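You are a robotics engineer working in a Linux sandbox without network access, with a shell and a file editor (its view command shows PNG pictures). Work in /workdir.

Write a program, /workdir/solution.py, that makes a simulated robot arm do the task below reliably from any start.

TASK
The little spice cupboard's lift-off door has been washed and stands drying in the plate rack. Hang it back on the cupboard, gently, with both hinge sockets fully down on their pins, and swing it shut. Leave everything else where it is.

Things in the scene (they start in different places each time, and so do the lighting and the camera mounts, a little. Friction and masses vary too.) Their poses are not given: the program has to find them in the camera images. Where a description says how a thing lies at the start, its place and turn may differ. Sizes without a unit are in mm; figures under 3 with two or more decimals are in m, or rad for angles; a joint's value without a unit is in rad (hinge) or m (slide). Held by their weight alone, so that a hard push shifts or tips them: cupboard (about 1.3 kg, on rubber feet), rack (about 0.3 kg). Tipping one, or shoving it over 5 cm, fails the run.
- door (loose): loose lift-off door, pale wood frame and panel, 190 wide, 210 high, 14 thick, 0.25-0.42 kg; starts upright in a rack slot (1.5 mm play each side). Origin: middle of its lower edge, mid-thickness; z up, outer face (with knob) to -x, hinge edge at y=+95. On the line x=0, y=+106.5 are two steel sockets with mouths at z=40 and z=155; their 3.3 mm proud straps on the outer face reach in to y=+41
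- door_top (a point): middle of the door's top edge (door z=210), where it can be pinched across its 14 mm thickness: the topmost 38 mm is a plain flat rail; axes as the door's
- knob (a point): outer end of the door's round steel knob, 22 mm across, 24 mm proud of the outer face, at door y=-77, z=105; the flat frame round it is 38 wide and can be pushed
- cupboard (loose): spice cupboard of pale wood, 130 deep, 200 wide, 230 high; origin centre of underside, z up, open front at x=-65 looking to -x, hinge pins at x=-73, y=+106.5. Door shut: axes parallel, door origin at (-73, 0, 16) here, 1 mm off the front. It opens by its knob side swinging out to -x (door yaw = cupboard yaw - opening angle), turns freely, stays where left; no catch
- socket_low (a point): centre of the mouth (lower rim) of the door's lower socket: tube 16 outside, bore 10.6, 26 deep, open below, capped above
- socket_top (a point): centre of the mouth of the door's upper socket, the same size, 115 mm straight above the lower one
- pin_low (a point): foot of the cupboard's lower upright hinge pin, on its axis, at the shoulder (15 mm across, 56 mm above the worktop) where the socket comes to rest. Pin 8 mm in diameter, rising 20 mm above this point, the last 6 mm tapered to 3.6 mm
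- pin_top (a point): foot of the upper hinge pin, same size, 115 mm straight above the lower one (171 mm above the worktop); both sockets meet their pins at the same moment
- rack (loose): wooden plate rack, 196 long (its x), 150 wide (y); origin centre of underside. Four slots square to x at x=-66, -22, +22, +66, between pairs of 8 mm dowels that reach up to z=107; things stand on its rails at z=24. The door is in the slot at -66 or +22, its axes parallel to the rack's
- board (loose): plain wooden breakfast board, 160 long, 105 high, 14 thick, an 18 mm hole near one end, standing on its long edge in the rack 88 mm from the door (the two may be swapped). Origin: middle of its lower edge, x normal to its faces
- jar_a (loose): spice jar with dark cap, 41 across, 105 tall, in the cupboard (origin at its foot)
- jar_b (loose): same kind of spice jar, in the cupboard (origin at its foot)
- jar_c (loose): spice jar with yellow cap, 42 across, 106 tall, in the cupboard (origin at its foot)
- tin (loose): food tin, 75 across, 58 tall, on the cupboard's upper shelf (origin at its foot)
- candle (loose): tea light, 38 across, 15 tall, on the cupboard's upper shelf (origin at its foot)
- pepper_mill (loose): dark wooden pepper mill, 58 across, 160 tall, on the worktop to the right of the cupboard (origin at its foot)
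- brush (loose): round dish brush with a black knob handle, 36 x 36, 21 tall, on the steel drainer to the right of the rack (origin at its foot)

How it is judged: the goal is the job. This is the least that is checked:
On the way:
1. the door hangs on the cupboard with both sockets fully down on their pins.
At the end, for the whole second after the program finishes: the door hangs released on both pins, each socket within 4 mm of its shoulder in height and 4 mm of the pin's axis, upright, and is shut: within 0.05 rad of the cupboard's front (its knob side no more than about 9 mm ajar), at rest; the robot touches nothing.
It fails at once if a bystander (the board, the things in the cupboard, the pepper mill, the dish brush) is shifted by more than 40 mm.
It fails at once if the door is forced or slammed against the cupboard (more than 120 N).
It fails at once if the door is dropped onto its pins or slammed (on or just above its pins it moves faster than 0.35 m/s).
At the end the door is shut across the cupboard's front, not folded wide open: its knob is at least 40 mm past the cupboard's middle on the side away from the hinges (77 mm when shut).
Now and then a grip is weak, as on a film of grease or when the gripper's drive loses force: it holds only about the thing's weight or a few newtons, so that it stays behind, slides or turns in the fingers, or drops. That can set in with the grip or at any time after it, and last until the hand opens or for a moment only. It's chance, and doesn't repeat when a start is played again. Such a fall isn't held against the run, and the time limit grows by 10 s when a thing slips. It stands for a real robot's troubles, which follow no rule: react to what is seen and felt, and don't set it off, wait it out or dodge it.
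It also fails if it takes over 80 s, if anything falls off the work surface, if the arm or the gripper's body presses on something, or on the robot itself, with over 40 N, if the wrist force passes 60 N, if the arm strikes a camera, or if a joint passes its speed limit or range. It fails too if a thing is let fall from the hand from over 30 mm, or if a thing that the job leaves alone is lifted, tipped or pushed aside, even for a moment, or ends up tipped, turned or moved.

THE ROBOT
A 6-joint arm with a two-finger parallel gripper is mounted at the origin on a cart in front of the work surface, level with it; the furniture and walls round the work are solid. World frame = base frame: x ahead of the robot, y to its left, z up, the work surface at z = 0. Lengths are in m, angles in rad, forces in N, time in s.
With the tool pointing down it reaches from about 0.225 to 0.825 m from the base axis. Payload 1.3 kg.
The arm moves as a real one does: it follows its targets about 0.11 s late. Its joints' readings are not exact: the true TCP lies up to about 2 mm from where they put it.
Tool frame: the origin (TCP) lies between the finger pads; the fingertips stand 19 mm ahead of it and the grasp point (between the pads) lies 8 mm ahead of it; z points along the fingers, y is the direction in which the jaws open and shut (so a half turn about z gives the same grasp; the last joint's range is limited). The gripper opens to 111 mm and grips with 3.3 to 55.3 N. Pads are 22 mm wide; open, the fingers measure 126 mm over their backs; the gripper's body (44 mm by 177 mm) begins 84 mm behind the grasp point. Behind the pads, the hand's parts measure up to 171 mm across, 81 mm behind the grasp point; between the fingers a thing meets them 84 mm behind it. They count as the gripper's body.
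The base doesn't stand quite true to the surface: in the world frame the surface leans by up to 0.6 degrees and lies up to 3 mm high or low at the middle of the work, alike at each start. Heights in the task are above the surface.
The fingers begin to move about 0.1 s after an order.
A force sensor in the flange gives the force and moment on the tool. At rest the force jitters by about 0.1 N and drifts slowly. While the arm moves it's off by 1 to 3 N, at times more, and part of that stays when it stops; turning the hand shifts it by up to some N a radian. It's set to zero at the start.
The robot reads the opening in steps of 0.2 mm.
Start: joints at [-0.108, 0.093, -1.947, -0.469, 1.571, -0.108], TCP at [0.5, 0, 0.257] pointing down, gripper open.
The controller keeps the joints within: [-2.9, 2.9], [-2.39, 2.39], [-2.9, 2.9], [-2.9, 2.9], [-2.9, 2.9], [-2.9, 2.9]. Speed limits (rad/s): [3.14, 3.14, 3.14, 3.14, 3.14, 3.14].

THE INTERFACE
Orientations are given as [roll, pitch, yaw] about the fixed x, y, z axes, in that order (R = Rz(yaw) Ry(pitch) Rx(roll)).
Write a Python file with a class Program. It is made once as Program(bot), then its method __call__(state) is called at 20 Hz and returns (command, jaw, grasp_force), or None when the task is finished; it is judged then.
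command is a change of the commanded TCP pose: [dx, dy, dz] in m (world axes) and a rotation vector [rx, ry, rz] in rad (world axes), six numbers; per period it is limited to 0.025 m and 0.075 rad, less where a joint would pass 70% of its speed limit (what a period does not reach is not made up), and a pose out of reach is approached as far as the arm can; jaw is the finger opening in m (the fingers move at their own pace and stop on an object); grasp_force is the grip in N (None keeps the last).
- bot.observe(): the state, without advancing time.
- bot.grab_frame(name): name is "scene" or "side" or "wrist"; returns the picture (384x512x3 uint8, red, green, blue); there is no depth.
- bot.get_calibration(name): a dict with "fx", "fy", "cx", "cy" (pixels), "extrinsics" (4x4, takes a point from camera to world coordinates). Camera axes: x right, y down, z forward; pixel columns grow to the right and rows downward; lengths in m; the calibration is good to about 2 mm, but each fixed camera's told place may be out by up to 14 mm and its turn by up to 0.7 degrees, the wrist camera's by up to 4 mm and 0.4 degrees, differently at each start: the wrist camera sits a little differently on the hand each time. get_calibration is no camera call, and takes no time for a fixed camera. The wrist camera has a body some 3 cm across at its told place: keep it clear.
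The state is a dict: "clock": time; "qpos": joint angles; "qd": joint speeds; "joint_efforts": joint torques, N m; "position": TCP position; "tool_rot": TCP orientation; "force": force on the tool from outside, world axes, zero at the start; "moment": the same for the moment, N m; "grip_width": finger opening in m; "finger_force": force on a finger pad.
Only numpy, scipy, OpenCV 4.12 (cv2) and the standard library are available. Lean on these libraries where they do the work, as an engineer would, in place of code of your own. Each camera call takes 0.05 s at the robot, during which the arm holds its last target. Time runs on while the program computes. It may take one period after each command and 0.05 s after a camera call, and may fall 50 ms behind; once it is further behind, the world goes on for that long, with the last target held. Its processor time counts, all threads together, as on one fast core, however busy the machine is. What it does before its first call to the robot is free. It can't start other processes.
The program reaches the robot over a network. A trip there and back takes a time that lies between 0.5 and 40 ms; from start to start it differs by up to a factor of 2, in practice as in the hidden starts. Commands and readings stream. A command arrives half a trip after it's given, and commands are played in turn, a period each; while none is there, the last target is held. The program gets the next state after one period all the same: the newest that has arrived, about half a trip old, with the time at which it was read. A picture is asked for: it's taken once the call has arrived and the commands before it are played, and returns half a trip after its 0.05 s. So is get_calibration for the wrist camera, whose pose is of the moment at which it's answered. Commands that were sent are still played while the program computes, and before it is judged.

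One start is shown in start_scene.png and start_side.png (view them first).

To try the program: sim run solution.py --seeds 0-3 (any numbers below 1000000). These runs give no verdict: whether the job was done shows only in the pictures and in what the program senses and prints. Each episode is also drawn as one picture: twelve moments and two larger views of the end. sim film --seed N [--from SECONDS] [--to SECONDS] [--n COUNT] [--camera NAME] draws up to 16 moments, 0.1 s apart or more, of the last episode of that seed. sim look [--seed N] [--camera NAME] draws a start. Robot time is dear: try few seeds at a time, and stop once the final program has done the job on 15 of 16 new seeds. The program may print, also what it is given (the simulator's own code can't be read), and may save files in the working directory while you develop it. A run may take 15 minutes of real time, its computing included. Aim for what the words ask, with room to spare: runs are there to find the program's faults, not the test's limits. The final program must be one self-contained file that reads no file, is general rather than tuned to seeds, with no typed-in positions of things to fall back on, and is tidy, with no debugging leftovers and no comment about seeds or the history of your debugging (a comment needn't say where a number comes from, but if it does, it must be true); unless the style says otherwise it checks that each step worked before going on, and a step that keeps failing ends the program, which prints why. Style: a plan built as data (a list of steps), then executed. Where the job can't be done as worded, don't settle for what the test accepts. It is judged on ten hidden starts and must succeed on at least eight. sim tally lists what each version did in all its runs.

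View /workdir/start_scene.png

View /workdir/start_side.png

```bash
cd /workdir; ls -la; sim --help; sim run --help; sim look --help; sim film --help; nproc; python3 -V; python3 -c "import matplotlib; print('mpl')"
```

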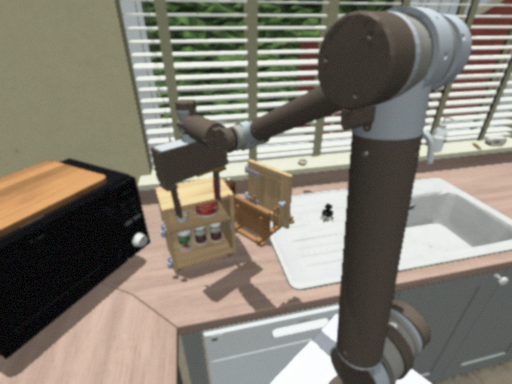

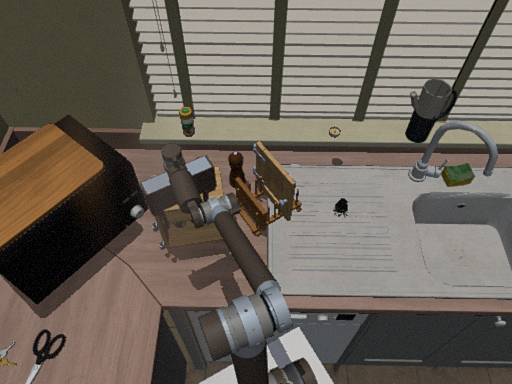

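```text
total 660
drwxr-xr-x  3 agent agent   4096 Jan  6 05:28 .
drwxr-xr-x 23 root  root    4096 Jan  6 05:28 ..
drwxr-xr-x  2 agent agent   4096 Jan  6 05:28 pics
-rw-r--r--  1 agent agent 310018 Jan  1  1970 start_scene.png
-rw-r--r--  1 agent agent 351146 Jan  1  1970 start_side.png
usage: sim [-h] {run,look,film,tally} ...

positional arguments:
  {run,look,film,tally}

options:
  -h, --help            show this help message and exit
usage: sim run [-h] [--seeds SEEDS] [--film] program

positional arguments:
  program

options:
  -h, --help     show this help message and exit
  --seeds SEEDS
  --film
usage: sim look [-h] [--seed SEED] [--camera CAMERA]

options:
  -h, --help       show this help message and exit
  --seed SEED
  --camera CAMERA
usage: sim film [-h] [--seed SEED] [--from START] [--to STOP] [--n N]
                [--camera CAMERA]

options:
  -h, --help       show this help message and exit
  --seed SEED
  --from START
  --to STOP
  --n N
  --camera CAMERA
4
Python 3.13.15
Traceback (most recent call last):
  File "<string>", line 1, in <module>
    import matplotlib; print('mpl')
    ^^^^^^^^^^^^^^^^^
ModuleNotFoundError: No module named 'matplotlib'
```

```bash
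cd /workdir; for s in 1 2 3; do sim look --seed $s; done; sim look --seed 1 --camera wrist; ls pics; sim tally
```

```text
picture: /workdir/pics/look_1.png
picture: /workdir/pics/look_2.png
picture: /workdir/pics/look_3.png
picture: /workdir/pics/look_4.png
look_1.png
look_2.png
look_3.png
look_4.png
no runs yet
```

View /workdir/pics/look_1.png

View /workdir/pics/look_2.png

View /workdir/pics/look_3.png

View /workdir/pics/look_4.png

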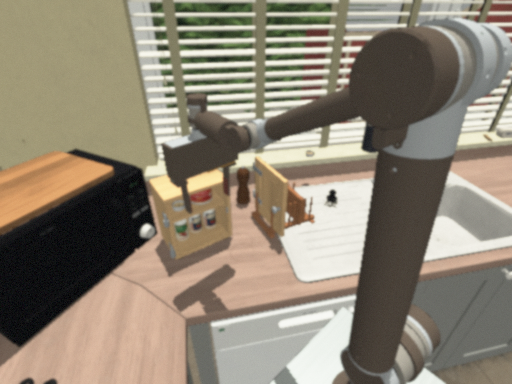

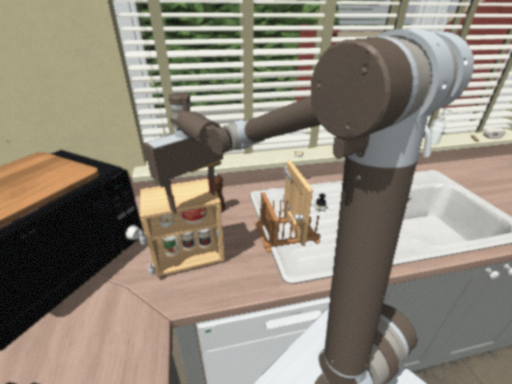

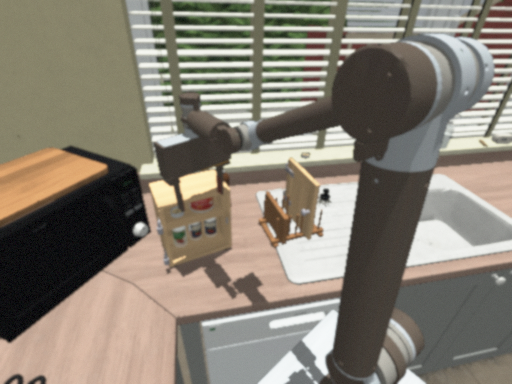

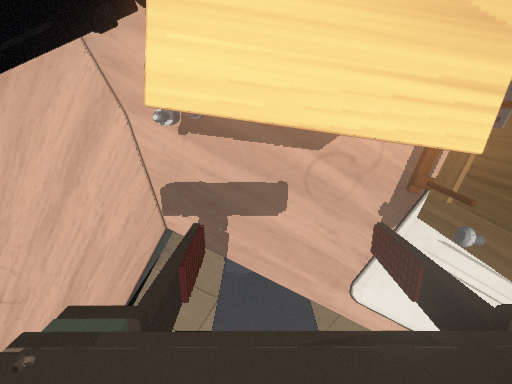

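```bash
cd /workdir; mkdir -p dev; cat > dev/p0.py <<'E'
import numpy as np, cv2, pickle
np.set_printoptions(precision=4, suppress=True)
class Program:
    def __init__(s,bot):
        s.bot=bot; s.n=0
    def __call__(s,st):
        print(st)
        for c in ['scene','side','wrist']:
            print(c,s.bot.get_calibration(c))
            cv2.imwrite(f'/workdir/dev/p0_{c}.png',s.bot.grab_frame(c)[...,::-1])
        print(s.bot.observe())
        return None
E
sim run dev/p0.py --seeds 1; sim look --seed 2 --camera side;sim look --seed 3 --camera side;sim look --seed 4 --camera side; sim look --seed 5 --camera side
```

```text
seed 1: ran (1.52 s)
  peaks (forces smoothed over 0.04 s; joint_speed as a share of its limit): {'wrist_N': 1.81, 'joint_speed': 0.02}
  printed:
    {'clock': 0.0, 'qpos': array([-0.1054,  0.104 , -1.9539, -0.4594,  1.5736, -0.1076]), 'qd': array([ 0.004 , -0.0399,  0.0511, -0.0639, -0.0128,  0.0025]), 'joint_efforts': array([ -0.0409, -10.6068,   8.0982,  -1.8357,   0.0062,   0.0071]), 'position': array([0.4961, 0.0021, 0.2474]), 'tool_rot': array([-3.1358,  0.0273,  0.0022]), 'force': array([0., 0., 0.]), 'moment': array([0.0124, 0.0083, 0.0047]), 'finger_force': 0.0, 'grip_width': 0.1111}
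    scene {'fx': 284.3020975964388, 'fy': 284.3020975964388, 'cx': 253.11438114428756, 'cy': 192.7320328642471, 'extrinsics': array([[-0.667 , -0.4066,  0.6243, -0.0294],
           [-0.745 ,  0.3701, -0.555 ,  0.3174],
           [-0.0054, -0.8353, -0.5498,  0.6509],
           [ 0.    ,  0.    ,  0.    ,  1.    ]])}
    side {'fx': 432.25022328839674, 'fy': 432.25022328839674, 'cx': 252.38440622920885, 'cy': 194.58828351508112, 'extrinsics': array([[-0.5438, -0.7003,  0.4625, -0.1126],
           [-0.8392,  0.4536, -0.3   ,  0.1647],
           [ 0.0003, -0.5512, -0.8343,  1.2618],
           [ 0.    ,  0.    ,  0.    ,  1.    ]])}
    wrist {'fx': 269.49276699907733, 'fy': 269.49276699907733, 'cx': 254.5592758910519, 'cy': 189.39744409469333, 'extrinsics': array([[ 0.0015, -0.9521, -0.3059,  0.5799],
           [-1.    , -0.0033,  0.0052,  0.0252],
           [-0.0059,  0.3059, -0.952 ,  0.3909],
           [ 0.    ,  0.    ,  0.    ,  1.    ]])}
    {'clock': 0.2083, 'qpos': array([-0.1051,  0.1043, -1.9543, -0.4589,  1.5734, -0.1076]), 'qd': array([ 0.001 ,  0.0358, -0.0453,  0.0567, -0.0017, -0.001 ]), 'joint_efforts': array([ -0.0377, -10.6181,   8.0961,  -1.8324,  -0.0104,   0.0039]), 'position': array([0.4959, 0.0022, 0.247 ]), 'tool_rot': array([-3.1359,  0.0284,  0.0026]), 'force': array([ 0.1027,  0.2818, -0.4997]), 'moment': array([ 0.0135, -0.0045, -0.0012]), 'finger_force': 0.0, 'grip_width': 0.1111}
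1 run
picture: /workdir/pics/look_5.png
picture: /workdir/pics/look_6.png
picture: /workdir/pics/look_7.png
picture: /workdir/pics/look_8.png
```

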